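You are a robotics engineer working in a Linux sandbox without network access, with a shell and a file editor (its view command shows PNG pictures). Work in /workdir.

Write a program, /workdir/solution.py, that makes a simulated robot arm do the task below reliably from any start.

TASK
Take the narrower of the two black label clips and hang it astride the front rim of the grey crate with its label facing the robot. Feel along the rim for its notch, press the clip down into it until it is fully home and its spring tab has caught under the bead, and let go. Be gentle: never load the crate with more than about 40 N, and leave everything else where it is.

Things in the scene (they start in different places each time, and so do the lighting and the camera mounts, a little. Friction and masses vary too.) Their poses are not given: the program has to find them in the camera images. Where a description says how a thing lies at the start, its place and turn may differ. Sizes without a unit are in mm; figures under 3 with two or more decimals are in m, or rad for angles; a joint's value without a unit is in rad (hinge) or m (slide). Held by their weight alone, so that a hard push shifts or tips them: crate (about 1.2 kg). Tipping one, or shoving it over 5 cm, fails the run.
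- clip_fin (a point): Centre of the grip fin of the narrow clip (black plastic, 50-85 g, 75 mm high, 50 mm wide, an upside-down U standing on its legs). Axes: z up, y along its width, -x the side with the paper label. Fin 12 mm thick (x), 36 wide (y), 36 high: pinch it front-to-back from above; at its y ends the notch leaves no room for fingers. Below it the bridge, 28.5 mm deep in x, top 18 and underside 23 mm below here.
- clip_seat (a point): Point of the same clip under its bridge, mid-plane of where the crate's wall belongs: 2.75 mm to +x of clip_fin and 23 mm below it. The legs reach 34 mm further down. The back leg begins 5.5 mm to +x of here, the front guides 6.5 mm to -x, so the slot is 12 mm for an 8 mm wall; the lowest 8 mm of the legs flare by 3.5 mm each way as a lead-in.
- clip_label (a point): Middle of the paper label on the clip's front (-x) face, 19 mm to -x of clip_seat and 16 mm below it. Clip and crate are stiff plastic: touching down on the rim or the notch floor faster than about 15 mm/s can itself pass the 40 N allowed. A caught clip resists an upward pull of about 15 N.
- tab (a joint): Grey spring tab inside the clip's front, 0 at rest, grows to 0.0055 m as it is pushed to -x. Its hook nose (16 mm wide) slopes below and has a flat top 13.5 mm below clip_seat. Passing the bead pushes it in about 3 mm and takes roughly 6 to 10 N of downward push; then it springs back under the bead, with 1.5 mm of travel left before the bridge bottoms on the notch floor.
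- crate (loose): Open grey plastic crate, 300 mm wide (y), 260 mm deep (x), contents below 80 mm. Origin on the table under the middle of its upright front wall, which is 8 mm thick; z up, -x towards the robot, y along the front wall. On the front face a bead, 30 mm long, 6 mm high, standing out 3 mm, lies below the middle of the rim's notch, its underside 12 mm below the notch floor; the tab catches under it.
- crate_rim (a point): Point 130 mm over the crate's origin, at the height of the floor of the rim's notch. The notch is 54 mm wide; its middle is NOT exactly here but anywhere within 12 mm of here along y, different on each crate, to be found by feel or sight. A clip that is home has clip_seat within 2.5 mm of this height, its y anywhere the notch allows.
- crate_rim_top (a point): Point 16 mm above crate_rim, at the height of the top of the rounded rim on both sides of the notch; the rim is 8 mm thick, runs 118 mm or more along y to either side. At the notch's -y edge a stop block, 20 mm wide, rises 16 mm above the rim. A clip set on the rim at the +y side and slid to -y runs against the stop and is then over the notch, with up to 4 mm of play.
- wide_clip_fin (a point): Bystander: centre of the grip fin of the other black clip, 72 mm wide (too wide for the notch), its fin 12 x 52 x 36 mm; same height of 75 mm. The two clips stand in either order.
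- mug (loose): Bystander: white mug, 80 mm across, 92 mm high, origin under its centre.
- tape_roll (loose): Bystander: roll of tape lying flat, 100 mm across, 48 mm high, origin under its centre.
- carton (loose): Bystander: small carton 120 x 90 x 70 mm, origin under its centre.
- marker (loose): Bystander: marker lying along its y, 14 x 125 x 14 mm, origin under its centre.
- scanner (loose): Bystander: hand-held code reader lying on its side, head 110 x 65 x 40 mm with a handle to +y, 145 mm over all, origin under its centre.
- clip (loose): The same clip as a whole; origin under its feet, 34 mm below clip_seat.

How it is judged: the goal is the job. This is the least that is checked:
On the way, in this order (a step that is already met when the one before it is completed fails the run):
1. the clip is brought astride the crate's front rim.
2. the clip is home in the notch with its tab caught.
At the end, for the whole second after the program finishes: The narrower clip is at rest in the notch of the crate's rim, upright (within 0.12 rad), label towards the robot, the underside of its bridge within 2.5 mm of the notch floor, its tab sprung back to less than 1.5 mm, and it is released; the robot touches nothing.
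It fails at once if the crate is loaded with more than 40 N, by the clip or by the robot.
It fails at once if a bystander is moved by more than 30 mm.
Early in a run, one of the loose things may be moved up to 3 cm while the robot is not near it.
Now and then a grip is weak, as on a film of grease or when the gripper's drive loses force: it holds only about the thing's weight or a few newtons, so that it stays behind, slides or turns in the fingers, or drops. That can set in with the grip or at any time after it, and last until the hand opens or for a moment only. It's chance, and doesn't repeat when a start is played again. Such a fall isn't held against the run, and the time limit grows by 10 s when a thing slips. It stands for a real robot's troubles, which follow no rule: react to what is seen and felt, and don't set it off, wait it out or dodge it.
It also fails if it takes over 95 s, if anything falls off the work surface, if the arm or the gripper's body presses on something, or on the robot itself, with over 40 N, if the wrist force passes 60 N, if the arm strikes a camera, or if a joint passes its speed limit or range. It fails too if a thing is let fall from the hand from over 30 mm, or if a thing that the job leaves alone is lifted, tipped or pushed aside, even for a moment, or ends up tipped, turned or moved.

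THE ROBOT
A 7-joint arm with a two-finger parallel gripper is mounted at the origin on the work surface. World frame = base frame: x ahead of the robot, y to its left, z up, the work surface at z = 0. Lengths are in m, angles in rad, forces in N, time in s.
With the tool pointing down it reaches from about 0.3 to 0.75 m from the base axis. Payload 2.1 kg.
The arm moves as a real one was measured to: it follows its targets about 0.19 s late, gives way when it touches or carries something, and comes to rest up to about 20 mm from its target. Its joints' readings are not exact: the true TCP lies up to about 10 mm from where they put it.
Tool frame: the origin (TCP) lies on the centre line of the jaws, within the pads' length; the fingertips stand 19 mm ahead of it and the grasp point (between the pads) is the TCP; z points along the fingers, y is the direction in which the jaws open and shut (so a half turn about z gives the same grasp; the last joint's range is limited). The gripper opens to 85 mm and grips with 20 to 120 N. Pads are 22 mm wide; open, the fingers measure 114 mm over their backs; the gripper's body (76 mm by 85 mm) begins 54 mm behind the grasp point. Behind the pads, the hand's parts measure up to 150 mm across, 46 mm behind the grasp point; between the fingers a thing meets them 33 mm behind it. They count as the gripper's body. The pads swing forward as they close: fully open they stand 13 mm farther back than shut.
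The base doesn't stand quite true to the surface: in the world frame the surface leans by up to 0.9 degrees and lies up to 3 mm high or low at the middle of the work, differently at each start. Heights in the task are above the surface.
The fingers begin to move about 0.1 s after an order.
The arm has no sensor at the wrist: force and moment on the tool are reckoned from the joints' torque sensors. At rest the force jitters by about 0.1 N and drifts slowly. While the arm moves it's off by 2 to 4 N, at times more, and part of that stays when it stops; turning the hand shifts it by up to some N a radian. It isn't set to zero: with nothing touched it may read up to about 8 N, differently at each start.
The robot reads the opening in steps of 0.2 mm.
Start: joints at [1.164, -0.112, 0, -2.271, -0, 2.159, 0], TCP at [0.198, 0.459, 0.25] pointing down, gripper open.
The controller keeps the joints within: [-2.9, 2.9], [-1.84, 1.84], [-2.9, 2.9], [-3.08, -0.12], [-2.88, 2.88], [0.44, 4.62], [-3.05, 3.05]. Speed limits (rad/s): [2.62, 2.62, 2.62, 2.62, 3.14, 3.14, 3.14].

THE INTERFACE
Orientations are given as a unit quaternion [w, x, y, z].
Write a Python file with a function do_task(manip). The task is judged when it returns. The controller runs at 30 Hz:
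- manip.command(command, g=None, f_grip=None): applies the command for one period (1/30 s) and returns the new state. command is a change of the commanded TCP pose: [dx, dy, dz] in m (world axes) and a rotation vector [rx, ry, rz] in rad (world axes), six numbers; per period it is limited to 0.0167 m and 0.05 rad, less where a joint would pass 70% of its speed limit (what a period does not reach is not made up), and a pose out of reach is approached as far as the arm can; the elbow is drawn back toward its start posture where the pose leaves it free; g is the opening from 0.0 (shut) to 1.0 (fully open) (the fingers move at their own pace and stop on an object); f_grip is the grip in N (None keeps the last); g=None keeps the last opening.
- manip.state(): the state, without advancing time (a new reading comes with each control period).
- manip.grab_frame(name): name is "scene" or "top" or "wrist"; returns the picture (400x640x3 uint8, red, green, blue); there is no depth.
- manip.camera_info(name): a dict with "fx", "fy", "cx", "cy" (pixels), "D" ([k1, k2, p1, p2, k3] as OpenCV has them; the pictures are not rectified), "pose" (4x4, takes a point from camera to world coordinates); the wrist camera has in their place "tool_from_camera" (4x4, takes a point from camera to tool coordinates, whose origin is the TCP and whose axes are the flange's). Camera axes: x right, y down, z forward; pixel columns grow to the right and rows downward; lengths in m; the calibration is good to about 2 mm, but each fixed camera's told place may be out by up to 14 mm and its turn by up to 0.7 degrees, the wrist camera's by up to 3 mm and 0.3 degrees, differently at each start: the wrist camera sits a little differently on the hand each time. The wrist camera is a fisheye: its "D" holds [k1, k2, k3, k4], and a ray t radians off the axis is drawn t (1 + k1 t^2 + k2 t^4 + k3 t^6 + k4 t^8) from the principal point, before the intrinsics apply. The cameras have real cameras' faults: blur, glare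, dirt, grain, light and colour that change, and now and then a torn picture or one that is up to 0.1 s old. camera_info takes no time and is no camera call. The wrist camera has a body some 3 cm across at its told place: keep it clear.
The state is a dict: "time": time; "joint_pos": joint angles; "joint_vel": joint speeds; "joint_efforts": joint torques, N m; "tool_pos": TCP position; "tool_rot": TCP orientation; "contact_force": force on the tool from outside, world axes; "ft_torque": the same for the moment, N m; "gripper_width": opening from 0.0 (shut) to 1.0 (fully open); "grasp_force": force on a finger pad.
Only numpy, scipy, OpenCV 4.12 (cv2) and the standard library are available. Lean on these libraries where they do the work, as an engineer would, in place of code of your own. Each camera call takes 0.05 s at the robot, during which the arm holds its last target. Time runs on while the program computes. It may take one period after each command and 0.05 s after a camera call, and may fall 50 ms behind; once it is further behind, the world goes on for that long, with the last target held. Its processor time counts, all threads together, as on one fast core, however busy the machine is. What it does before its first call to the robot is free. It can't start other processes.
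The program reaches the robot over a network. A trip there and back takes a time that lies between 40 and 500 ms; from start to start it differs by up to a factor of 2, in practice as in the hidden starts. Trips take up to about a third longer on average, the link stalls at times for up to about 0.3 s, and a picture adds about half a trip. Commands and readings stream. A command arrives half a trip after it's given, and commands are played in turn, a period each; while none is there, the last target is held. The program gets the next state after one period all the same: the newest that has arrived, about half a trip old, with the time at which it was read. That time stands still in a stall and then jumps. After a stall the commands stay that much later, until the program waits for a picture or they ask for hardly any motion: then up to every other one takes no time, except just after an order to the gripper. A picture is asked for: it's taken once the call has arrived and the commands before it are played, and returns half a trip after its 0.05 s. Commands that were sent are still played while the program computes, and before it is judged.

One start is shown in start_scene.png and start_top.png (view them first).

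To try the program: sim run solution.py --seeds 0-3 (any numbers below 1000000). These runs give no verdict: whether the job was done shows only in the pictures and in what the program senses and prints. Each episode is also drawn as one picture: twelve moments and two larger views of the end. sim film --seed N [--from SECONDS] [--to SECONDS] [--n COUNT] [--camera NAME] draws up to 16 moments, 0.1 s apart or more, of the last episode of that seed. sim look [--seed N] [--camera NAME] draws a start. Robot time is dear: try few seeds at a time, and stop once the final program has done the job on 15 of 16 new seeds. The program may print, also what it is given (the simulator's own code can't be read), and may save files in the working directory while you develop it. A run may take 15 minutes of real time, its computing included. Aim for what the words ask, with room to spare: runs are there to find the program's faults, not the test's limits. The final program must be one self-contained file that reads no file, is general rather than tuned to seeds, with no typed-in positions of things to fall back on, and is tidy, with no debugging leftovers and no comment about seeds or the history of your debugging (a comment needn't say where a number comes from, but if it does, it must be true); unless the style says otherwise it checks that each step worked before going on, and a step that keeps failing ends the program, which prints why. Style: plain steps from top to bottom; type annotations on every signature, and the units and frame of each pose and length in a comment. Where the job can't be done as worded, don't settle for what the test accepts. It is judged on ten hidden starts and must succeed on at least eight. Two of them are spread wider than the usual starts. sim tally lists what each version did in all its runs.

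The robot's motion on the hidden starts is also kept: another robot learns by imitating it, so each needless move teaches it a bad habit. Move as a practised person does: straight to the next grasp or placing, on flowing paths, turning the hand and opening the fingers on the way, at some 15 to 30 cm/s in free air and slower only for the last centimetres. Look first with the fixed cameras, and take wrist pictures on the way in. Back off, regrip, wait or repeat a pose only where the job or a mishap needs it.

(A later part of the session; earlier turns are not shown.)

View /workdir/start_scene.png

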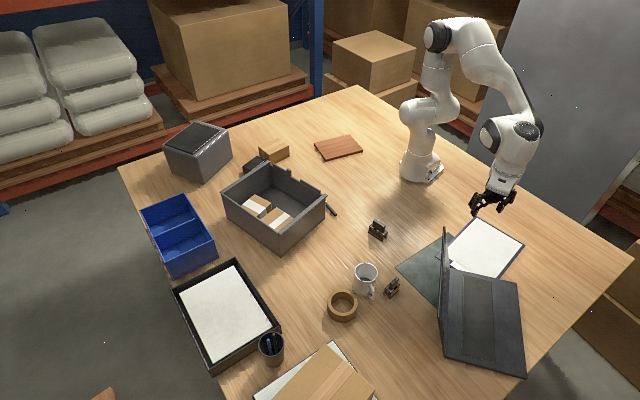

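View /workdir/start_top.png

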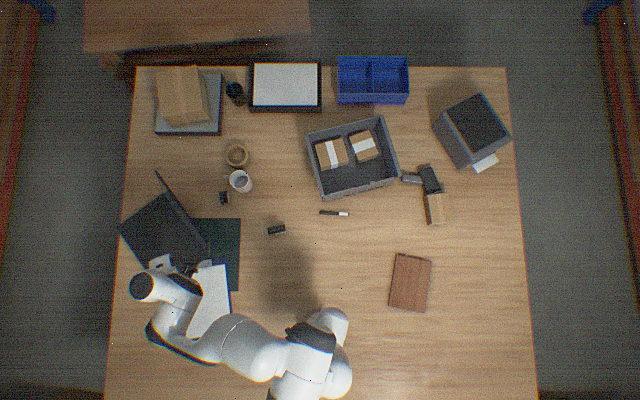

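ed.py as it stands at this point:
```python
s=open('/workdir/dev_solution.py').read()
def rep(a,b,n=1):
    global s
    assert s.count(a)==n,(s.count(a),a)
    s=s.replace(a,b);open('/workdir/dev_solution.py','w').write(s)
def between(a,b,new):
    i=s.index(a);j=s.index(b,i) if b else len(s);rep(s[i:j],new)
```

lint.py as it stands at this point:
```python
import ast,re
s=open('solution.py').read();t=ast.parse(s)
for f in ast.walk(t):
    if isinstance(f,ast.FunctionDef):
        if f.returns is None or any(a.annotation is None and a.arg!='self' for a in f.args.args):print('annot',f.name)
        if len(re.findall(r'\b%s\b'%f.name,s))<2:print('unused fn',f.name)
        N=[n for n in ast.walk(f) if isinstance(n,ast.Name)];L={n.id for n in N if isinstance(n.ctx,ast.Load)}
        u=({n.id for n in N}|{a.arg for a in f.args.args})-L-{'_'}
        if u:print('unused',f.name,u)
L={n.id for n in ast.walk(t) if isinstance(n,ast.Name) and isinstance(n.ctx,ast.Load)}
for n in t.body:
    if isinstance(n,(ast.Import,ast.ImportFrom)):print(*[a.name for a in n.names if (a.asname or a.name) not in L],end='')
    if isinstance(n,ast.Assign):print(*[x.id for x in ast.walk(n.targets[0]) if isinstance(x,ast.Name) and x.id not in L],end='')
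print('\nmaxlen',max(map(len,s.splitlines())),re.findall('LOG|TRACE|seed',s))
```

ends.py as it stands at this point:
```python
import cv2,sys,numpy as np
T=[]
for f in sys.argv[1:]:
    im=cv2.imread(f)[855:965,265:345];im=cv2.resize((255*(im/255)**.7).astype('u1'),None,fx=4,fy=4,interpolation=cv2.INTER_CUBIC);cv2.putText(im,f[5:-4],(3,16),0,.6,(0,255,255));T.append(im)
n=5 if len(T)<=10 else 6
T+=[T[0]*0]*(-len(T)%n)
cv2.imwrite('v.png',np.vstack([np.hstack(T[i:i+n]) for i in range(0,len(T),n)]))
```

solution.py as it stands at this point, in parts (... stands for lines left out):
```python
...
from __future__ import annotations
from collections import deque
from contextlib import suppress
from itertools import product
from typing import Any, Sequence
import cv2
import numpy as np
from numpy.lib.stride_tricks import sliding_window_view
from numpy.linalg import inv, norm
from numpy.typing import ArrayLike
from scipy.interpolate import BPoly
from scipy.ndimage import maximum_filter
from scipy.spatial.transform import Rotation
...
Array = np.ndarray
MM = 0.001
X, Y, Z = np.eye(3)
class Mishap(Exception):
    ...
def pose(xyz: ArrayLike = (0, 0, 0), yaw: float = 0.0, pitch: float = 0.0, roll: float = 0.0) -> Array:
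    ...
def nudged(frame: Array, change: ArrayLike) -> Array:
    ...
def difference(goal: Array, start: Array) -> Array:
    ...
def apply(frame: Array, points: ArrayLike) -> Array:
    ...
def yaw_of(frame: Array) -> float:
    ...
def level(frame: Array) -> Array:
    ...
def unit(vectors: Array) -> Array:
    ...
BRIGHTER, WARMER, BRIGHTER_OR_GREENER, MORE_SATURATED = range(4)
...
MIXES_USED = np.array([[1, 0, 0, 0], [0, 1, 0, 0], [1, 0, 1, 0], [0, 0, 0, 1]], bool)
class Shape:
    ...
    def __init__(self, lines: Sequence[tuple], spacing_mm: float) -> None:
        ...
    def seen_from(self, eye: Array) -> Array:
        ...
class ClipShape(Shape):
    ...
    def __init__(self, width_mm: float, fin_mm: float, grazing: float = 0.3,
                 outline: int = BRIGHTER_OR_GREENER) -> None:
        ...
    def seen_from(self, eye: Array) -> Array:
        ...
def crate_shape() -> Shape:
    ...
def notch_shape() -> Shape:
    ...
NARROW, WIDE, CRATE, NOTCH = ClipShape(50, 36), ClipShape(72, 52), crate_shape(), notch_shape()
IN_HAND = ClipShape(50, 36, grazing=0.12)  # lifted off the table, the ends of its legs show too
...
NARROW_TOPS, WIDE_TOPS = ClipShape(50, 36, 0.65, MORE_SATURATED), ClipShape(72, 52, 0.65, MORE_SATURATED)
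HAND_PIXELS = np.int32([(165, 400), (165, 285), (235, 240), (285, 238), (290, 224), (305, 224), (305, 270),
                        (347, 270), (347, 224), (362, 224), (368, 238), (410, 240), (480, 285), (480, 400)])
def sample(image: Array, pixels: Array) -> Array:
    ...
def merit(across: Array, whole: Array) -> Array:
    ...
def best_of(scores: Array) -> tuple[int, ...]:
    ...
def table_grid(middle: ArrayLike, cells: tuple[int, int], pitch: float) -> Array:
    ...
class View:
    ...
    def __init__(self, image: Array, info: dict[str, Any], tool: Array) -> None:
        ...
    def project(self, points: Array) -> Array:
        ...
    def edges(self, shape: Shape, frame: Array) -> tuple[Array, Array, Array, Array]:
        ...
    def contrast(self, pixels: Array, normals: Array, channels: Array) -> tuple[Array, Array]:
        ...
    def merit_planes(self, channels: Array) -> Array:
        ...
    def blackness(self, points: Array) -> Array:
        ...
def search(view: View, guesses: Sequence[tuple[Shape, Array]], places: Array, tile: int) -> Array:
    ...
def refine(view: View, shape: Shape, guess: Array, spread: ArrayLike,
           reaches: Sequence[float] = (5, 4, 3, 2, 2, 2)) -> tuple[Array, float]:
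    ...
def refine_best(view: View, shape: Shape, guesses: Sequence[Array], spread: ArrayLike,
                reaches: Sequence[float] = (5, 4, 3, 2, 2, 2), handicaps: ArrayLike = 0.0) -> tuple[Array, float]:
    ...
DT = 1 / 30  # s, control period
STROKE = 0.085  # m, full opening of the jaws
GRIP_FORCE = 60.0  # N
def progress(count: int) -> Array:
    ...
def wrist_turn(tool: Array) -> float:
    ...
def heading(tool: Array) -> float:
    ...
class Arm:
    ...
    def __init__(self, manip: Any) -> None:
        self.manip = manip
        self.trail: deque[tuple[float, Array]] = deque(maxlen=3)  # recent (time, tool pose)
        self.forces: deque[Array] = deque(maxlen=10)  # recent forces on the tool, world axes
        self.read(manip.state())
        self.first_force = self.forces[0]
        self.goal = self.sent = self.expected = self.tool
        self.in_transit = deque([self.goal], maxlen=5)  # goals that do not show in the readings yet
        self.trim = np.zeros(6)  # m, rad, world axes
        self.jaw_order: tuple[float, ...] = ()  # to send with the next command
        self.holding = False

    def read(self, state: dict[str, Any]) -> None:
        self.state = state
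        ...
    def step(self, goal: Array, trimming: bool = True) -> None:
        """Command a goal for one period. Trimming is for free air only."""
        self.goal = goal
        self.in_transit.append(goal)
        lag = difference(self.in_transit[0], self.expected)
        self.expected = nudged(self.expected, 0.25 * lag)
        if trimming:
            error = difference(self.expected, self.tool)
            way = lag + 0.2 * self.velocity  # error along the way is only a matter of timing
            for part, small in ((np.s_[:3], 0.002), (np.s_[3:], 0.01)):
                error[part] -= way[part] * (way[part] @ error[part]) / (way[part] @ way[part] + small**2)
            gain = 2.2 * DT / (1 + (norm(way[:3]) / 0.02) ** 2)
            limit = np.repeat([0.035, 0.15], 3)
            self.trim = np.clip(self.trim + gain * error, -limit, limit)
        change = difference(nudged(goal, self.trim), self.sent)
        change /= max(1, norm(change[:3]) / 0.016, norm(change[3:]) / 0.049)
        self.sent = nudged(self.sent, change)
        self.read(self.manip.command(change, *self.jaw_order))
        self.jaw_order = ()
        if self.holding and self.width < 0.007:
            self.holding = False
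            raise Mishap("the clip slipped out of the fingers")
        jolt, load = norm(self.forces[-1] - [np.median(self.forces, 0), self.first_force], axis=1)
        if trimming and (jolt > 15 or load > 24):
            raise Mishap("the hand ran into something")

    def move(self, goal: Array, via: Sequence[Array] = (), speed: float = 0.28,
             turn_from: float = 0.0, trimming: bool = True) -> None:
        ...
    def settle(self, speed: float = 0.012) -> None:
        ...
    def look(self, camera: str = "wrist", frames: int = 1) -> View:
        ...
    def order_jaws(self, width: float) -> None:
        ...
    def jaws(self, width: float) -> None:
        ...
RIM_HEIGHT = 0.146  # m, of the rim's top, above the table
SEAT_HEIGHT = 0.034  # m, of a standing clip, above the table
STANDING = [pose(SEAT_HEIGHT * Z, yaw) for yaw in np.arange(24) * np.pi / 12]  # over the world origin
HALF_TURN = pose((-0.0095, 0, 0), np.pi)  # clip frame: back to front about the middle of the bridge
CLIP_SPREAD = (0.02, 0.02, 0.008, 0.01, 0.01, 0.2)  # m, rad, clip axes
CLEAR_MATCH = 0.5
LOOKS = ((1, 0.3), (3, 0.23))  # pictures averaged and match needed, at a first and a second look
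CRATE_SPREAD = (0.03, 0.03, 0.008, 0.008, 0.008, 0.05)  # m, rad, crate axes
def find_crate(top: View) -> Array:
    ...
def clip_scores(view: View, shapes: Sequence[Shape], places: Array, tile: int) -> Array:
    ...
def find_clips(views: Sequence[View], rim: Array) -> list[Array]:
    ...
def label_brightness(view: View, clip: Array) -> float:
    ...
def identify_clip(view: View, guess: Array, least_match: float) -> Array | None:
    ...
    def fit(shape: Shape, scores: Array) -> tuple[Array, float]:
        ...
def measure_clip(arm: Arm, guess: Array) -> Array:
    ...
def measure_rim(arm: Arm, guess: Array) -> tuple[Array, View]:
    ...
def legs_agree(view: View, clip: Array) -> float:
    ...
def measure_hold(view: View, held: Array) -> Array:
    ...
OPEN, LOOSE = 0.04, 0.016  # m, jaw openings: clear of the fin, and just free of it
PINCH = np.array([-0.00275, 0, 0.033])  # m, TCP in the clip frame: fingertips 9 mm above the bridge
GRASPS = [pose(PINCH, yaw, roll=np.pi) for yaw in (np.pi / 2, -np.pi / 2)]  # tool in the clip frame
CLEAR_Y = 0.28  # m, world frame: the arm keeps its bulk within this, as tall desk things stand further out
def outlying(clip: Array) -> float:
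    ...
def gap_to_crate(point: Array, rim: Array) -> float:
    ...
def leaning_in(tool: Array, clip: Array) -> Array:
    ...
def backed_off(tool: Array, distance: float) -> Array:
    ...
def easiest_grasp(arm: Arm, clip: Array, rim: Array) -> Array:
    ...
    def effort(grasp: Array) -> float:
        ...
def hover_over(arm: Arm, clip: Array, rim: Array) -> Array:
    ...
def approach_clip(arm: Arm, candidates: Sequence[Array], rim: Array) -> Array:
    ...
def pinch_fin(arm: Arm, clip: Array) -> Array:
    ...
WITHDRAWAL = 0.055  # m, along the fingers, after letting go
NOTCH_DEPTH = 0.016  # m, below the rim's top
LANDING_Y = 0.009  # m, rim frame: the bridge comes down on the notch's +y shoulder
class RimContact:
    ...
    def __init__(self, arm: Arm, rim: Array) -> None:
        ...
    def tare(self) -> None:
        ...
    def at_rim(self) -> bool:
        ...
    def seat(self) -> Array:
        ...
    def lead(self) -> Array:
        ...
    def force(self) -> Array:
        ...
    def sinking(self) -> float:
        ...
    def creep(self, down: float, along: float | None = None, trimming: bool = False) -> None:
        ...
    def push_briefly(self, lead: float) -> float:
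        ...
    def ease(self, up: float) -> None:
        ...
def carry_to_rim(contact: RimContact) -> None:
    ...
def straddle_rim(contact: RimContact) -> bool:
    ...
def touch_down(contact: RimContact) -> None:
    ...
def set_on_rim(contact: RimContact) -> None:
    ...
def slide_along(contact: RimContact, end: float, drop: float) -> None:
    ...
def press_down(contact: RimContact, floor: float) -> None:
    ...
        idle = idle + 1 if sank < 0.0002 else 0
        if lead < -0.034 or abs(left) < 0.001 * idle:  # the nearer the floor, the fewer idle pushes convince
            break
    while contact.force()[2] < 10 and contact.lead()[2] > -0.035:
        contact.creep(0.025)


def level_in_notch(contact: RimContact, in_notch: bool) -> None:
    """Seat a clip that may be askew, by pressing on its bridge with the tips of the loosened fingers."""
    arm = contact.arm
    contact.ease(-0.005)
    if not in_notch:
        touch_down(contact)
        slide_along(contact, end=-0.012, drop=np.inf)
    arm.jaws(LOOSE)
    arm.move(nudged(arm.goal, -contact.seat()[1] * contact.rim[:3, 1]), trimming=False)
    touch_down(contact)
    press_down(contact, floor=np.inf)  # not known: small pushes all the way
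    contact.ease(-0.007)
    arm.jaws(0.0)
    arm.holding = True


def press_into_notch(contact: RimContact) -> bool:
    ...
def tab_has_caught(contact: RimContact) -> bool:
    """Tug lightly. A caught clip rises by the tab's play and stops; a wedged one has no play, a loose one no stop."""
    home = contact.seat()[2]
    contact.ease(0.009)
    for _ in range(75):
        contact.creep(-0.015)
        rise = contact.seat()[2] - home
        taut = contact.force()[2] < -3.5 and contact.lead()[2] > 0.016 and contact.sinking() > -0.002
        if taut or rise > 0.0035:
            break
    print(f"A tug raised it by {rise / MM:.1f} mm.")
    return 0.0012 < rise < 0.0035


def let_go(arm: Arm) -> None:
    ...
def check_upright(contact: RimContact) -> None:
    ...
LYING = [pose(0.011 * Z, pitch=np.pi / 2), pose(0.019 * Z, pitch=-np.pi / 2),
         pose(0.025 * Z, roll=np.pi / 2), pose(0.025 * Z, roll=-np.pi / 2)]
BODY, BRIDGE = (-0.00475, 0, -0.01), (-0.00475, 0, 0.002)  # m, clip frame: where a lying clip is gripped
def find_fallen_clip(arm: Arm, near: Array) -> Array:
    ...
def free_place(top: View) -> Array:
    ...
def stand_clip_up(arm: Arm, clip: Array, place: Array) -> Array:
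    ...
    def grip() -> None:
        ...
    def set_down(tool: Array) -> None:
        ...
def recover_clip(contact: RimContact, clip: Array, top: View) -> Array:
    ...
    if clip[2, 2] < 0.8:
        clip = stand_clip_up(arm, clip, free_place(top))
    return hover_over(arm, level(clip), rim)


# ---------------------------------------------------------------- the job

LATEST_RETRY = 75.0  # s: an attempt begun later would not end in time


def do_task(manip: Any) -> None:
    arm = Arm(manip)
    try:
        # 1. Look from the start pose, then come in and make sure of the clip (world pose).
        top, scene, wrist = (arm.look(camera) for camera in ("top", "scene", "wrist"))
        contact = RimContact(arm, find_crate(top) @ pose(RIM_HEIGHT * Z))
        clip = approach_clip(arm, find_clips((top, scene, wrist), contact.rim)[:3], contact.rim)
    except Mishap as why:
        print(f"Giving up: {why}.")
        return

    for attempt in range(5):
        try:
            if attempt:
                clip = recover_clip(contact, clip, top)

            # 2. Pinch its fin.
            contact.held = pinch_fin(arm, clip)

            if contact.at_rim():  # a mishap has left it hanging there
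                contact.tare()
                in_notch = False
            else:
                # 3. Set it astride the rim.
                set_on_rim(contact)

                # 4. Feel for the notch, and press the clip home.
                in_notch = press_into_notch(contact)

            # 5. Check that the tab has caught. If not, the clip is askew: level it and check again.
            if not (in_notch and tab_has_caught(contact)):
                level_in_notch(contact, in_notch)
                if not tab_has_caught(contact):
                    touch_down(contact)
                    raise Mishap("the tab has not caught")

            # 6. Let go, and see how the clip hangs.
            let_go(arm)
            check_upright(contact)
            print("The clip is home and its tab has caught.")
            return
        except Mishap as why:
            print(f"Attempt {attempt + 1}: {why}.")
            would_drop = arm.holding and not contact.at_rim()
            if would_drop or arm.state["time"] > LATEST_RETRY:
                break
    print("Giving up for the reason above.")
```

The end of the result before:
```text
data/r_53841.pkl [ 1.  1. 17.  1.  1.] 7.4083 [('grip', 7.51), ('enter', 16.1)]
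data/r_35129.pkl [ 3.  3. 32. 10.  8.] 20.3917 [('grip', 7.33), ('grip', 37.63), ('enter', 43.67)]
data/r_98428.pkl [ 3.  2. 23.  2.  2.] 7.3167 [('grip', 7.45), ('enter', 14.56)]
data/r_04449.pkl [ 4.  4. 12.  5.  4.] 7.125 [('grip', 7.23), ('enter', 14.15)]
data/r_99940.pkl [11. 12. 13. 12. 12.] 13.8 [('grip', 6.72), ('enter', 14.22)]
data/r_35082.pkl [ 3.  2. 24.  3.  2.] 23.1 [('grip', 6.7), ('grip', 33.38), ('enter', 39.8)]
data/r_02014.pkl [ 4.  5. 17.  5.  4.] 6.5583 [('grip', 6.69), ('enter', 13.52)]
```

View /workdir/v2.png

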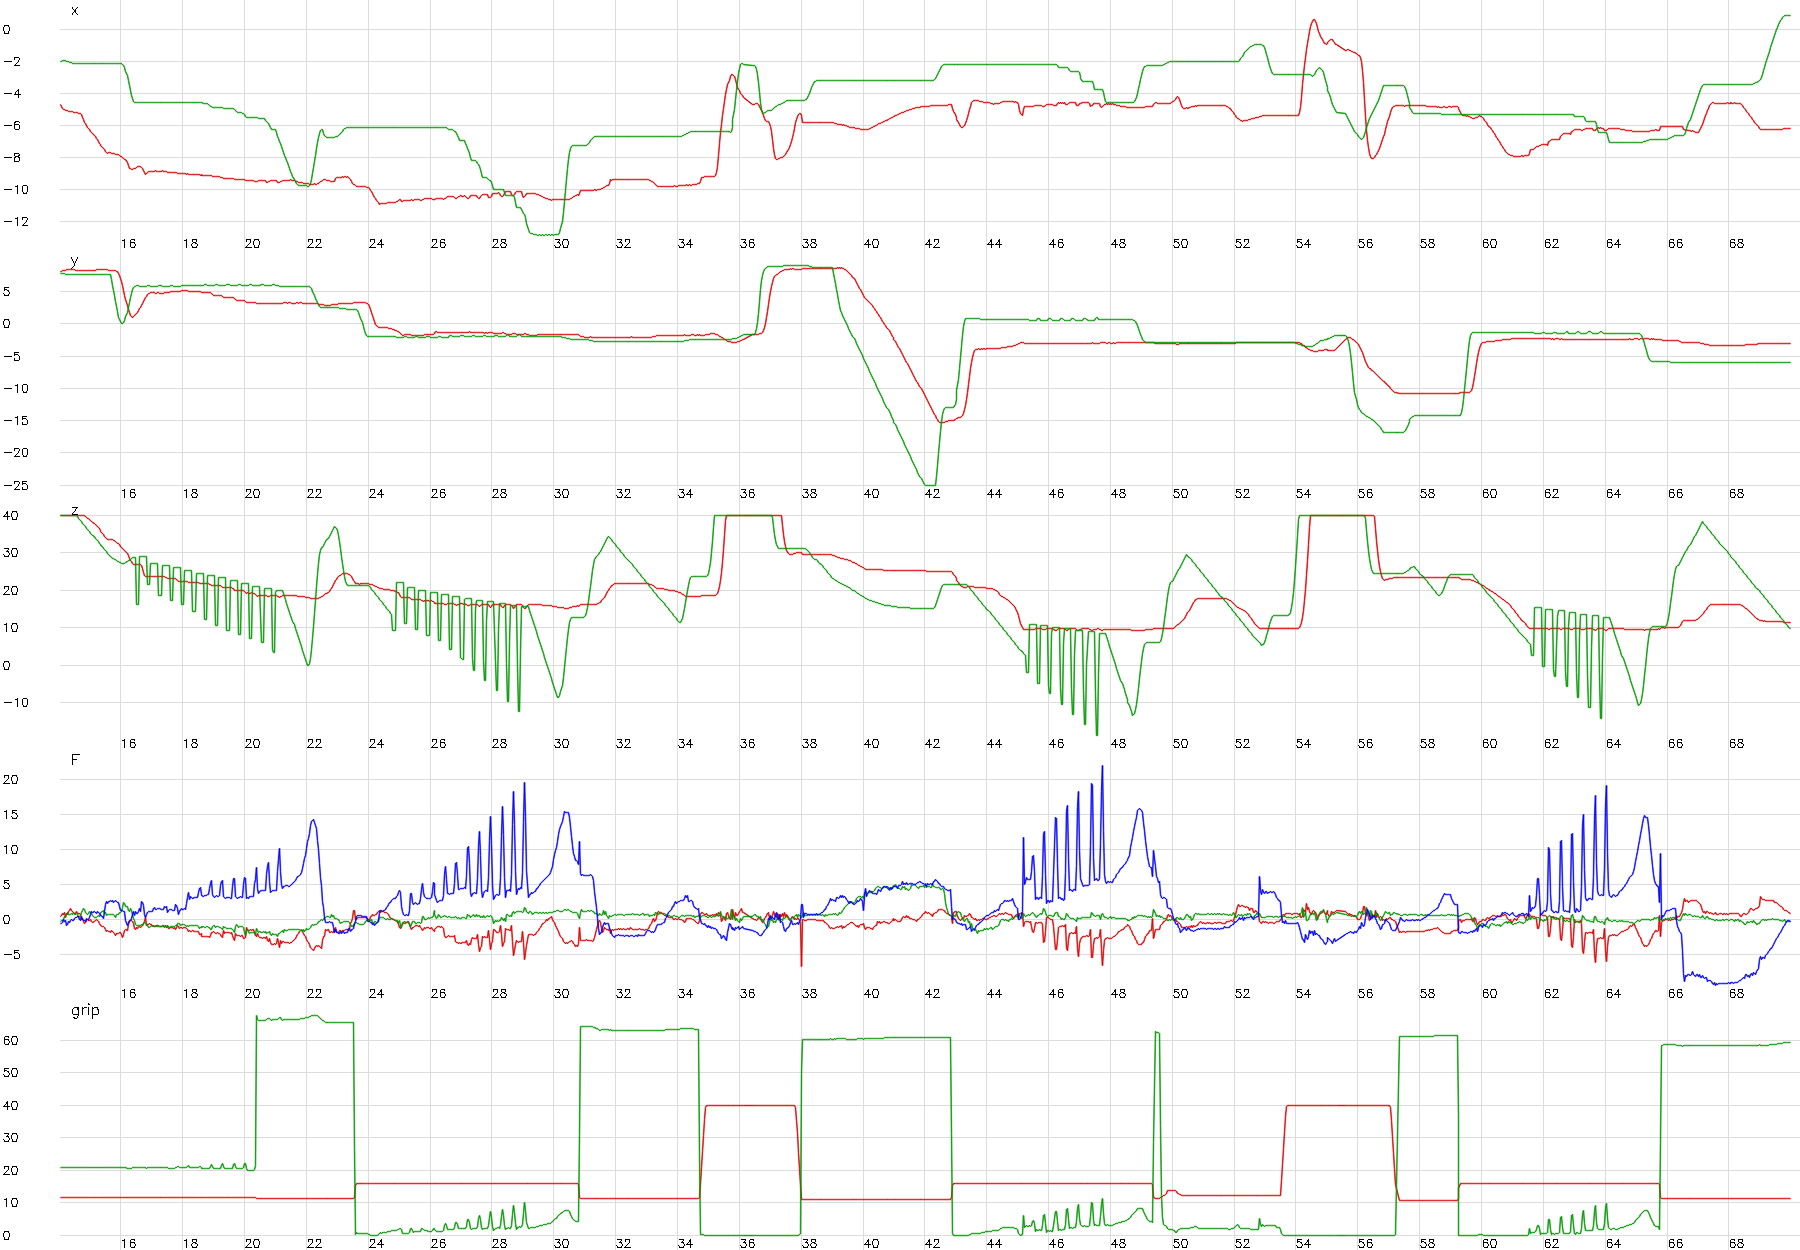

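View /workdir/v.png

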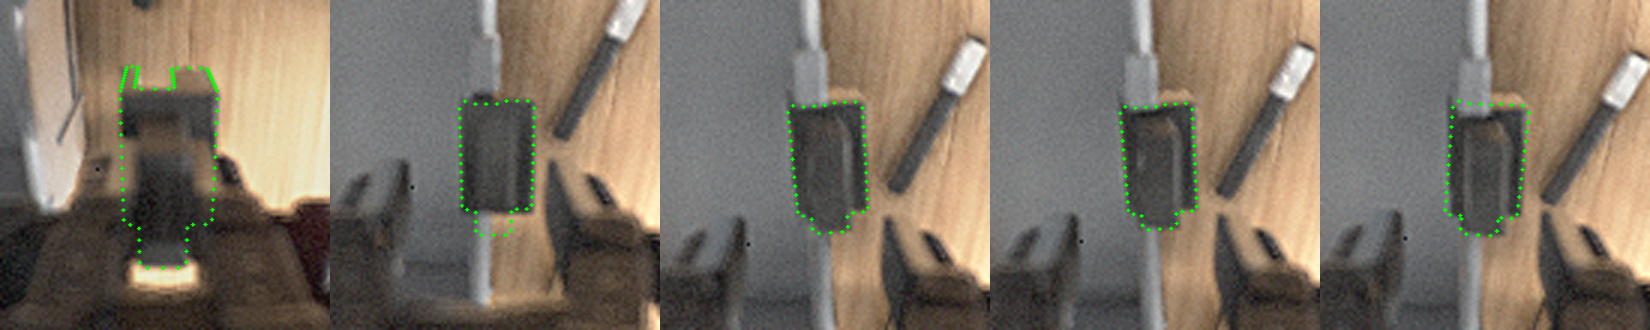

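```bash
cd /workdir; export OPENBLAS_NUM_THREADS=1; python3 - <<'E'
from ed import *
between("    contact.ease(0.009)\n","    LOG(\"tug\"",'''    contact.ease(0.007 - contact.arm.trim[2])
    for _ in range(75):
        contact.creep(-0.015)
        rise, pull = contact.seat()[2] - home, -contact.force()[2]
        play_taken_up = (rise > 0.0012 or contact.lead()[2] > 0.016) and contact.sinking() > -0.002
        taut = pull > (3.5 if play_taken_up else 6)
        if taut or rise > 0.0035:
            break
''')
rep("    return 0.0012 < rise < 0.0035","    return taut and rise > 0.0012")
rep("""        self.holding = False

    def read""","""        self.holding = False
        self.grip_faltered = False

    def read""")
rep("""        if self.holding and self.width < 0.007:""","""        if self.holding and self.state["grasp_force"] < 0.6 * GRIP_FORCE:
            self.grip_faltered = True
        if self.holding and self.width < 0.007:""")
rep("level_in_notch(contact, in_notch)","level_in_notch(contact, slide_first=arm.grip_faltered or not in_notch)")
rep("contact: RimContact, in_notch: bool","contact: RimContact, slide_first: bool")
rep("    if not in_notch:\n        touch_down","    if slide_first:  # one end may still lie on the rim\n        touch_down")
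rep("""    arm.move(nudged(arm.goal, -contact.seat()[1] * contact.rim[:3, 1]), trimming=False)""","""    to_middle = min(-contact.seat()[1], 0.009)
    arm.move(nudged(arm.goal, to_middle * contact.rim[:3, 1]), trimming=False)""")
rep("LATEST_RETRY = 75.0","LATEST_RETRY = 72.0")
E
grep -v '#DEV' dev_solution.py > solution.py; python3 lint.py; md5sum solution.py; sim run solution.py --seeds 400-407 | grep -v -e printed -e drawn | sed 's/peaks.*: {/{/'; python3 ends.py pics/film_*_40[0-7].png
```

View /workdir/v.png

```text
annotations
maxlen 118 []
5381a582a818df11f8ada4ca5b7e8707  solution.py
seed 400: ran (26.41 s, 1.68 s of it while the program computed)
  {'wrist_N': 13.47, 'joint_speed': 0.41}
    The hand went 15.9 mm down from the rim.
    A tug raised it by 2.2 mm.
    The clip is home and its tab has caught.
seed 401: ran (27.26 s, 1.65 s of it while the program computed)
  {'wrist_N': 15.57, 'joint_speed': 0.34}
    The hand went 16.2 mm down from the rim.
    A tug raised it by 1.9 mm.
    The clip is home and its tab has caught.
seed 402: ran (28.83 s, 1.57 s of it while the program computed)
  {'wrist_N': 14.66, 'joint_speed': 0.38}
    The hand went 15.8 mm down from the rim.
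    A tug raised it by 1.9 mm.
    The clip is home and its tab has caught.
seed 403: ran (25.55 s, 1.46 s of it while the program computed)
  {'wrist_N': 20.17, 'joint_speed': 0.35}
    The hand went 16.3 mm down from the rim.
    A tug raised it by 2.1 mm.
    The clip is home and its tab has caught.
seed 404: ran (24.32 s, 1.52 s of it while the program computed)
  {'wrist_N': 19.57, 'joint_speed': 0.41}
    The hand went 16.0 mm down from the rim.
    A tug raised it by 2.0 mm.
    The clip is home and its tab has caught.
seed 405: ran (37.93 s, 1.68 s of it while the program computed)
  {'wrist_N': 18.91, 'joint_speed': 0.49}
    The hand went 4.3 mm down from the rim.
    A tug raised it by 1.9 mm.
    The clip is home and its tab has caught.
seed 406: ran (26.5 s, 1.55 s of it while the program computed)
  {'wrist_N': 15.86, 'joint_speed': 0.38}
    The hand went 16.3 mm down from the rim.
    A tug raised it by 2.2 mm.
    The clip is home and its tab has caught.
seed 407: ran (26.62 s, 1.61 s of it while the program computed)
  {'wrist_N': 14.21, 'joint_speed': 0.3}
    The hand went 16.2 mm down from the rim.
    A tug raised it by 1.5 mm.
    The clip is home and its tab has caught.
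8 run
```

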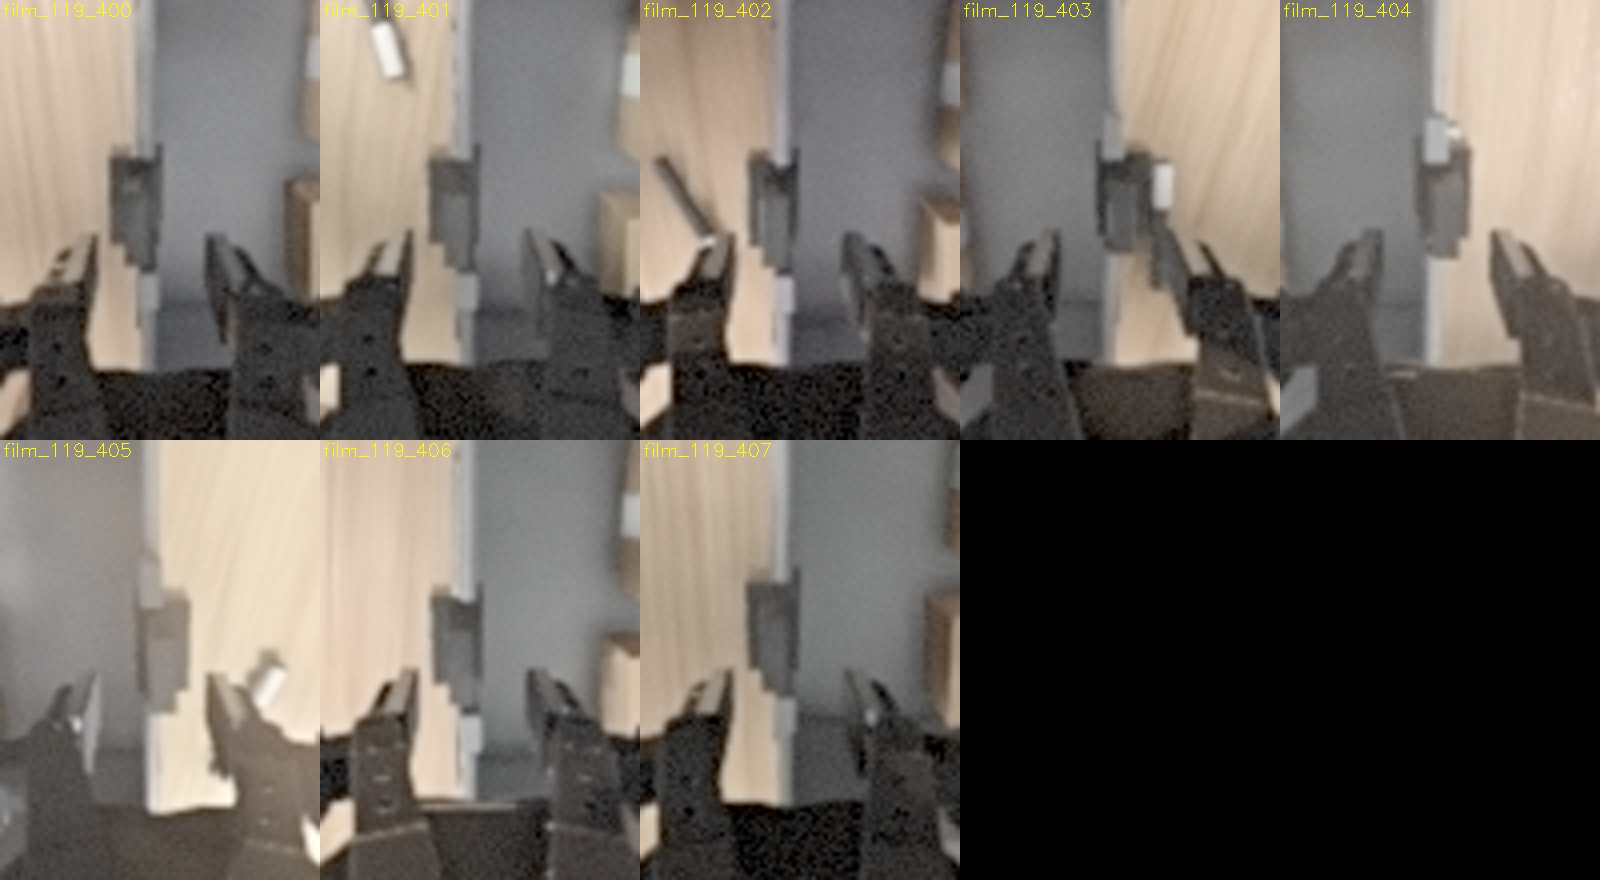

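```bash
cd /workdir; sim run solution.py --seeds 408-415 | grep -v -e printed -e drawn | sed 's/peaks.*: {/{/'; python3 ends.py pics/film_*_40[89].png pics/film_*_41[0-5].png; sim tally | tail -18; md5sum solution.py; sed -n '/^# -* hanging the clip/,/^# -* getting a lost/p;/^# -* the job/,$p' solution.py
```

View /workdir/v.png

```text
seed 408: ran (60.53 s, 1.59 s of it while the program computed)
  {'wrist_N': 19.45, 'joint_speed': 0.28}
    The hand went 8.6 mm down from the rim.
    A tug raised it by 3.6 mm.
    Attempt 1: the tab has not caught.
    A tug raised it by 1.8 mm.
    The clip is home and its tab has caught.
seed 409: ran (26.04 s, 1.61 s of it while the program computed)
  {'wrist_N': 15.06, 'joint_speed': 0.53}
    The hand went 16.4 mm down from the rim.
    A tug raised it by 1.5 mm.
    The clip is home and its tab has caught.
seed 410: ran (25.56 s, 1.69 s of it while the program computed)
  {'wrist_N': 14.05, 'joint_speed': 0.41}
    The hand went 16.2 mm down from the rim.
    A tug raised it by 2.0 mm.
    The clip is home and its tab has caught.
seed 411: ran (25.53 s, 1.52 s of it while the program computed)
  {'wrist_N': 14.35, 'joint_speed': 0.45}
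    The hand went 14.7 mm down from the rim.
    A tug raised it by 1.4 mm.
    The clip is home and its tab has caught.
seed 412: ran (27.07 s, 1.46 s of it while the program computed)
  {'wrist_N': 13.49, 'joint_speed': 0.35}
    The hand went 16.2 mm down from the rim.
    A tug raised it by 2.1 mm.
    The clip is home and its tab has caught.
seed 413: ran (26.49 s, 1.52 s of it while the program computed)
  {'wrist_N': 15.35, 'joint_speed': 0.4}
    The hand went 16.3 mm down from the rim.
    A tug raised it by 1.3 mm.
    The clip is home and its tab has caught.
seed 414: ran (27.16 s, 1.57 s of it while the program computed)
  {'wrist_N': 14.45, 'joint_speed': 0.63}
    The hand went 15.9 mm down from the rim.
    A tug raised it by 2.2 mm.
    The clip is home and its tab has caught.
seed 415: ran (34.88 s, 1.57 s of it while the program computed)
  {'wrist_N': 17.19, 'joint_speed': 0.5}
    The hand went 14.4 mm down from the rim.
    A tug raised it by 1.1 mm.
    A tug raised it by 1.9 mm.
    The clip is home and its tab has caught.
8 run
versions 1-11: 64 runs
version 12, shoulder.py: 2 runs, on seeds 13-14; peak wrist force 21 N, highest fall 1 mm, largest shift of a thing to be left alone 0 mm
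version 13, norm2.py: 2 runs, on seeds 13-14; peak wrist force 18 N, highest fall 0 mm, largest shift of a thing to be left alone 0 mm
version 14, rock.py: 2 runs, on seeds 12,14; peak wrist force 18 N, highest fall 0 mm, largest shift of a thing to be left alone 0 mm
version 15, rec.py: 8 runs, on seeds 5,12,103,114-115; peak wrist force 17 N, highest fall 0 mm, largest shift of a thing to be left alone 0 mm
version 16, shoulder.py: 1 runs, on seeds 12; peak wrist force 18 N, highest fall 0 mm, largest shift of a thing to be left alone 0 mm
version 17, rimslip.py: 2 runs, on seeds 13-14; peak wrist force 18 N, highest fall 1 mm, largest shift of a thing to be left alone 0 mm
version 18, solution.py: 10 runs, on seeds 200-209; peak wrist force 21 N, highest fall 0 mm, largest shift of a thing to be left alone 0 mm
version 19, rec.py: 8 runs, on seeds 200-201,204,206,209,300,304; peak wrist force 20 N, highest fall 0 mm, largest shift of a thing to be left alone 0 mm
version 20, swingA.py: 3 runs, on seeds 13,204; peak wrist force 19 N, highest fall 0 mm, largest shift of a thing to be left alone 0 mm
version 21, solution.py: 8 runs, on seeds 300-307; peak wrist force 60 N, highest fall 0 mm, largest shift of a thing to be left alone 14 mm
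version 22, tohover.py: 1 runs, on seeds 304; peak wrist force 38 N, highest fall 0 mm, largest shift of a thing to be left alone 15 mm
version 23, solution.py as it stands: 16 runs, on seeds 400-415; peak wrist force 20 N, highest fall 0 mm, largest shift of a thing to be left alone 1 mm
5381a582a818df11f8ada4ca5b7e8707  solution.py
# ---------------------------------------------------------------- hanging the clip

WITHDRAWAL = 0.055  # m, along the fingers, after letting go
NOTCH_DEPTH = 0.016  # m, below the rim's top
LANDING_Y = 0.009  # m, rim frame: the bridge comes down on the notch's +y shoulder


class RimContact:
    """The held clip at the rim. Positions (m), velocities (m/s) and forces are in the rim frame."""

    def __init__(self, arm: Arm, rim: Array) -> None:
        self.arm = arm
        self.rim = rim  # world pose of the rim frame, as last measured
        self.held = np.eye(4)  # the clip's pose in the tool frame, once gripped
        self.unloaded = np.zeros(3)  # force reading without load, world axes

    def tare(self) -> None:
        self.unloaded = np.mean(self.arm.forces, 0)

    def at_rim(self) -> bool:
        """Whether the hand is where the clip's legs are, or would be, on either side of the wall."""
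        x, y, z = self.seat()
        return abs(x) < 0.015 and abs(y) < 0.08 and -0.04 < z < 0.022

    def seat(self) -> Array:
        return (inv(self.rim) @ self.arm.tool @ self.held)[:3, 3]

    def lead(self) -> Array:
        """How far the goal is ahead of the clip: the arm pushes like a soft spring of this stretch."""
        return (self.arm.goal - self.arm.tool)[:3, 3] @ self.rim[:3, :3]

    def force(self) -> Array:
        return (np.mean(list(self.arm.forces)[-3:], 0) - self.unloaded) @ self.rim[:3, :3]

    def sinking(self) -> float:
        return -self.arm.velocity[2]

    def creep(self, down: float, along: float | None = None, trimming: bool = False) -> None:
        """Move down and along the rim (m/s) for one period, yielding to side loads."""
        force = self.force()
        across, sideways, _ = np.clip(0.004 * (force - np.clip(force, -2, 2)), -0.015, 0.015)
        velocity = self.rim[:3, :3] @ [across, sideways if along is None else along, -down]
        self.arm.step(nudged(self.arm.goal, DT * velocity), trimming)

    def push_briefly(self, lead: float) -> float:
        """Push for 0.1 s with a lead (m, up), then slacken and wait; returns how far (m) the clip sank."""
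        arm, start = self.arm, self.seat()[2]
        slack = nudged(arm.goal, -self.lead()[2] * Z)
        for share in (1, 1, 1, 0.15):
            arm.step(nudged(slack, share * lead * Z), trimming=False)
        since = arm.state["time"]
        while arm.state["time"] < since + (0.6 if self.sinking() > 0.005 else 0.22):
            self.creep(0.0)
        return start - self.seat()[2]

    def ease(self, up: float) -> None:
        """Take off the side loads and leave a lead of up (m)."""
        self.arm.move(nudged(self.arm.goal, self.rim[:3, :3] @ (up * Z - self.lead())), trimming=False)


def carry_to_rim(contact: RimContact) -> None:
    """Lift the clip over the bystanders to just before the rim, and measure both there."""
    arm = contact.arm
    for _ in range(3):
        # Rim frame: the wrist camera comes near the middle of the front wall, whichever way it points.
        before_rim = pose((-0.065, 0.033 * np.sign(contact.held[0, 1]), 0.072))
        target = contact.rim @ before_rim @ inv(contact.held)
        rise = target[2, 3] - arm.goal[2, 3]
        arm.move(target, [backed_off(arm.goal, share * rise)[:3, 3] for share in (0.95, 1.1)], turn_from=0.15)
        arm.settle()
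        contact.rim, view = measure_rim(arm, contact.rim)
        expected, contact.held = contact.held, measure_hold(view, contact.held)
        if contact.held[:3, 0] @ expected[:3, 0] > 0:
            return
    raise Mishap("the pictures disagree about the label's side")


def straddle_rim(contact: RimContact) -> bool:
    """Line the slot up over the wall and lower the clip; tells whether its legs went either side."""
    arm = contact.arm
    arm.move(contact.rim @ pose((0, LANDING_Y, SEAT_HEIGHT + 0.026)) @ inv(contact.held), speed=0.18)
    for _ in range(75):  # the last of the error is trimmed away on the way down
        x, y, z = contact.seat()
        lined_up = abs(x) < 0.0025 and abs(y - LANDING_Y) < 0.004
        close = z < SEAT_HEIGHT + 0.012 or contact.lead()[2] < -0.016
        if lined_up and close:
            break
        arm.step(arm.goal if close else nudged(arm.goal, -0.024 * DT * Z))
    contact.tare()
    for _ in range(90):
        contact.creep(0.02, trimming=True)
        blocked = contact.force()[2] > 4 and contact.sinking() < 0.005 and contact.lead()[2] < -0.01
        if blocked or contact.seat()[2] < 0.014:
            break
    return contact.seat()[2] < 0.022


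def touch_down(contact: RimContact) -> None:
    """Lower the clip slowly until it rests on the crate."""
    for _ in range(180):
        contact.creep(0.01)
        if contact.force()[2] > 2.5 and contact.sinking() < 0.003 and contact.lead()[2] < -0.005:
            return
    raise Mishap("the clip did not touch the rim")


def set_on_rim(contact: RimContact) -> None:
    """Bring the held clip astride the rim, with its bridge resting beside the notch."""
    for _ in range(3):
        carry_to_rim(contact)
        if straddle_rim(contact):
            touch_down(contact)
            if contact.seat()[2] > 0.011:  # on the stop block: step off it
                contact.ease(0.005)
                contact.arm.move(nudged(contact.arm.goal, 0.025 * contact.rim[:3, 1]), speed=0.04, trimming=False)
                touch_down(contact)
            return
        contact.ease(0.005)
    raise Mishap("the clip does not go down over the rim")


def slide_along(contact: RimContact, end: float, drop: float) -> None:
    """Slide towards -y until the clip sinks by drop (m), meets the stop block or reaches end (m, rim frame)."""
    start = contact.seat()[2]
    for _ in range(150):
        force, lead, seat = contact.force(), contact.lead(), contact.seat()
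        if seat[2] < start - drop or seat[1] < end or (force[1] > 4.5 and lead[1] < -0.014):
            break
        contact.creep(0.01 * np.clip(1 - force[2] / 5, -1, 1), along=-0.025 if lead[1] > -0.006 else -0.01)
    contact.ease(-0.007)  # pinned against the stop, it would drag the crate instead of sinking


def press_down(contact: RimContact, floor: float) -> None:
    """Work the clip down until it stops, then bear on it. floor: where it should stop (m, rim frame).

    Once the tab is over the bead, a steady push would fling the clip onto the notch floor before
    the arm could be told to stop. So it goes in short pushes, each sized by what the last one did.
    """
    lead, idle = -0.015, 0
    for _ in range(25):
        sank = contact.push_briefly(lead)
        left = contact.seat()[2] - floor
        wanted = 0.0014 if left > 0.0075 else 0.0008
        lead = min(lead + max(3.5 * (sank - wanted), -0.003), -0.005)
        idle = idle + 1 if sank < 0.0002 else 0
        if lead < -0.034 or abs(left) < 0.001 * idle:  # the nearer the floor, the fewer idle pushes convince
            break
    while contact.force()[2] < 10 and contact.lead()[2] > -0.035:
        contact.creep(0.025)


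def level_in_notch(contact: RimContact, slide_first: bool) -> None:
    """Seat a clip that may be askew, by pressing on its bridge with the tips of the loosened fingers."""
    arm = contact.arm
    contact.ease(-0.005)
    if slide_first:  # one end may still lie on the rim
        touch_down(contact)
        slide_along(contact, end=-0.012, drop=np.inf)
    arm.jaws(LOOSE)
    to_middle = min(-contact.seat()[1], 0.009)
    arm.move(nudged(arm.goal, to_middle * contact.rim[:3, 1]), trimming=False)
    touch_down(contact)
    press_down(contact, floor=np.inf)  # not known: small pushes all the way
    contact.ease(-0.007)
    arm.jaws(0.0)
    arm.holding = True


def press_into_notch(contact: RimContact) -> bool:
    """Feel along the rim for the notch and press the clip in; tells whether it sank by the notch's depth."""
    start = contact.seat()[2]
    for end in (-0.004, -0.012, -0.02):  # m, rim frame: feel further while it does not sink
        slide_along(contact, end, drop=0.002)
        press_down(contact, start - NOTCH_DEPTH)
        sank = start - contact.seat()[2]
        print(f"The hand went {sank / MM:.1f} mm down from the rim.")
        if sank > 0.003 or contact.seat()[2] < -0.011:
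            return -0.003 < sank - NOTCH_DEPTH < 0.0015
        contact.ease(-0.009)
    raise Mishap("no notch was felt along the rim")


def tab_has_caught(contact: RimContact) -> bool:
    """Tug lightly. A caught clip rises by the tab's play and stops; a wedged one has no play, a loose one no stop."""
    home = contact.seat()[2]
    contact.ease(0.007 - contact.arm.trim[2])
    for _ in range(75):
        contact.creep(-0.015)
        rise, pull = contact.seat()[2] - home, -contact.force()[2]
        play_taken_up = (rise > 0.0012 or contact.lead()[2] > 0.016) and contact.sinking() > -0.002
        taut = pull > (3.5 if play_taken_up else 6)
        if taut or rise > 0.0035:
            break
    print(f"A tug raised it by {rise / MM:.1f} mm.")
    return taut and rise > 0.0012


def let_go(arm: Arm) -> None:
    """Take the load off, open the jaws and draw the fingers clear of the fin."""
    arm.holding = False
    arm.move(nudged(arm.goal, (arm.tool - arm.goal)[:3, 3]), trimming=False)
    arm.jaws(OPEN)
    arm.move(backed_off(arm.goal, WITHDRAWAL), speed=0.15, trimming=False)


def check_upright(contact: RimContact) -> None:
    """Look down at the released clip: one that is wedged askew holds a tug too."""
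    contact.arm.settle(0.03)
    view = contact.arm.look()
    places = table_grid((backed_off(view.tool, -WITHDRAWAL) @ contact.held)[:2, 3], (40, 40), 0.001)
    height = contact.rim[2, 3] - 0.012
    rolls = [pose(height * Z, yaw_of(contact.rim), roll=roll) for roll in (0, 0.2, 0.35)]
    scores = search(view, list(product([NARROW], rolls)), places, 20)
    spread = (0.005, 0.005, 0.004, 0.01, 0.01, 0.06)  # m, rad, clip axes
    upright, *askew = (refine(view, NARROW, nudged(roll, places[best_of(score)]), spread, (3, 2, 2))[1]
                       for roll, score in zip(rolls, scores))
    if max(askew) > max(upright + 0.04, 0.3):
        raise Mishap("the clip hangs askew")


# ---------------------------------------------------------------- getting a lost clip back
# ---------------------------------------------------------------- the job

LATEST_RETRY = 72.0  # s: an attempt begun later would not end in time


def do_task(manip: Any) -> None:
    arm = Arm(manip)
    try:
        # 1. Look from the start pose, then come in and make sure of the clip (world pose).
        top, scene, wrist = (arm.look(camera) for camera in ("top", "scene", "wrist"))
        contact = RimContact(arm, find_crate(top) @ pose(RIM_HEIGHT * Z))
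        clip = approach_clip(arm, find_clips((top, scene, wrist), contact.rim)[:3], contact.rim)
    except Mishap as why:
        print(f"Giving up: {why}.")
        return

    for attempt in range(5):
        try:
            if attempt:
                clip = recover_clip(contact, clip, top)

            # 2. Pinch its fin.
            contact.held = pinch_fin(arm, clip)

            if contact.at_rim():  # a mishap has left it hanging there
                contact.tare()
                in_notch = False
            else:
                # 3. Set it astride the rim.
                set_on_rim(contact)

                # 4. Feel for the notch, and press the clip home.
                in_notch = press_into_notch(contact)

            # 5. Check that the tab has caught. If not, the clip is askew: level it and check again.
            if not (in_notch and tab_has_caught(contact)):
                level_in_notch(contact, slide_first=arm.grip_faltered or not in_notch)
                if not tab_has_caught(contact):
                    touch_down(contact)
                    raise Mishap("the tab has not caught")

            # 6. Let go, and see how the clip hangs.
            let_go(arm)
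            check_upright(contact)
            print("The clip is home and its tab has caught.")
            return
        except Mishap as why:
            print(f"Attempt {attempt + 1}: {why}.")
            would_drop = arm.holding and not contact.at_rim()
            if would_drop or arm.state["time"] > LATEST_RETRY:
                break
    print("Giving up for the reason above.")
```

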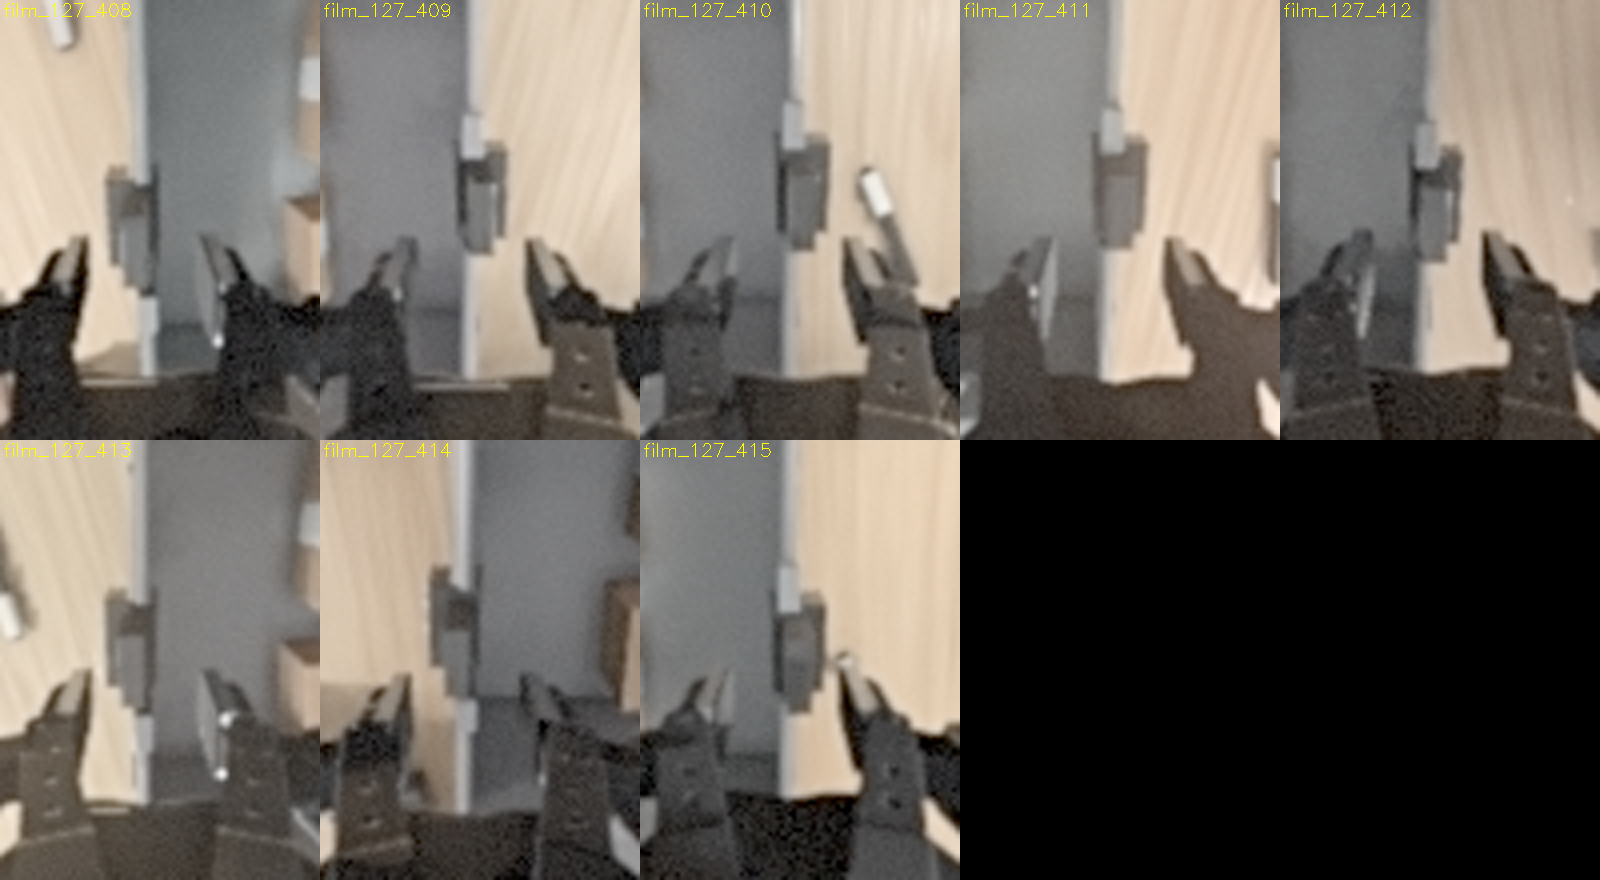

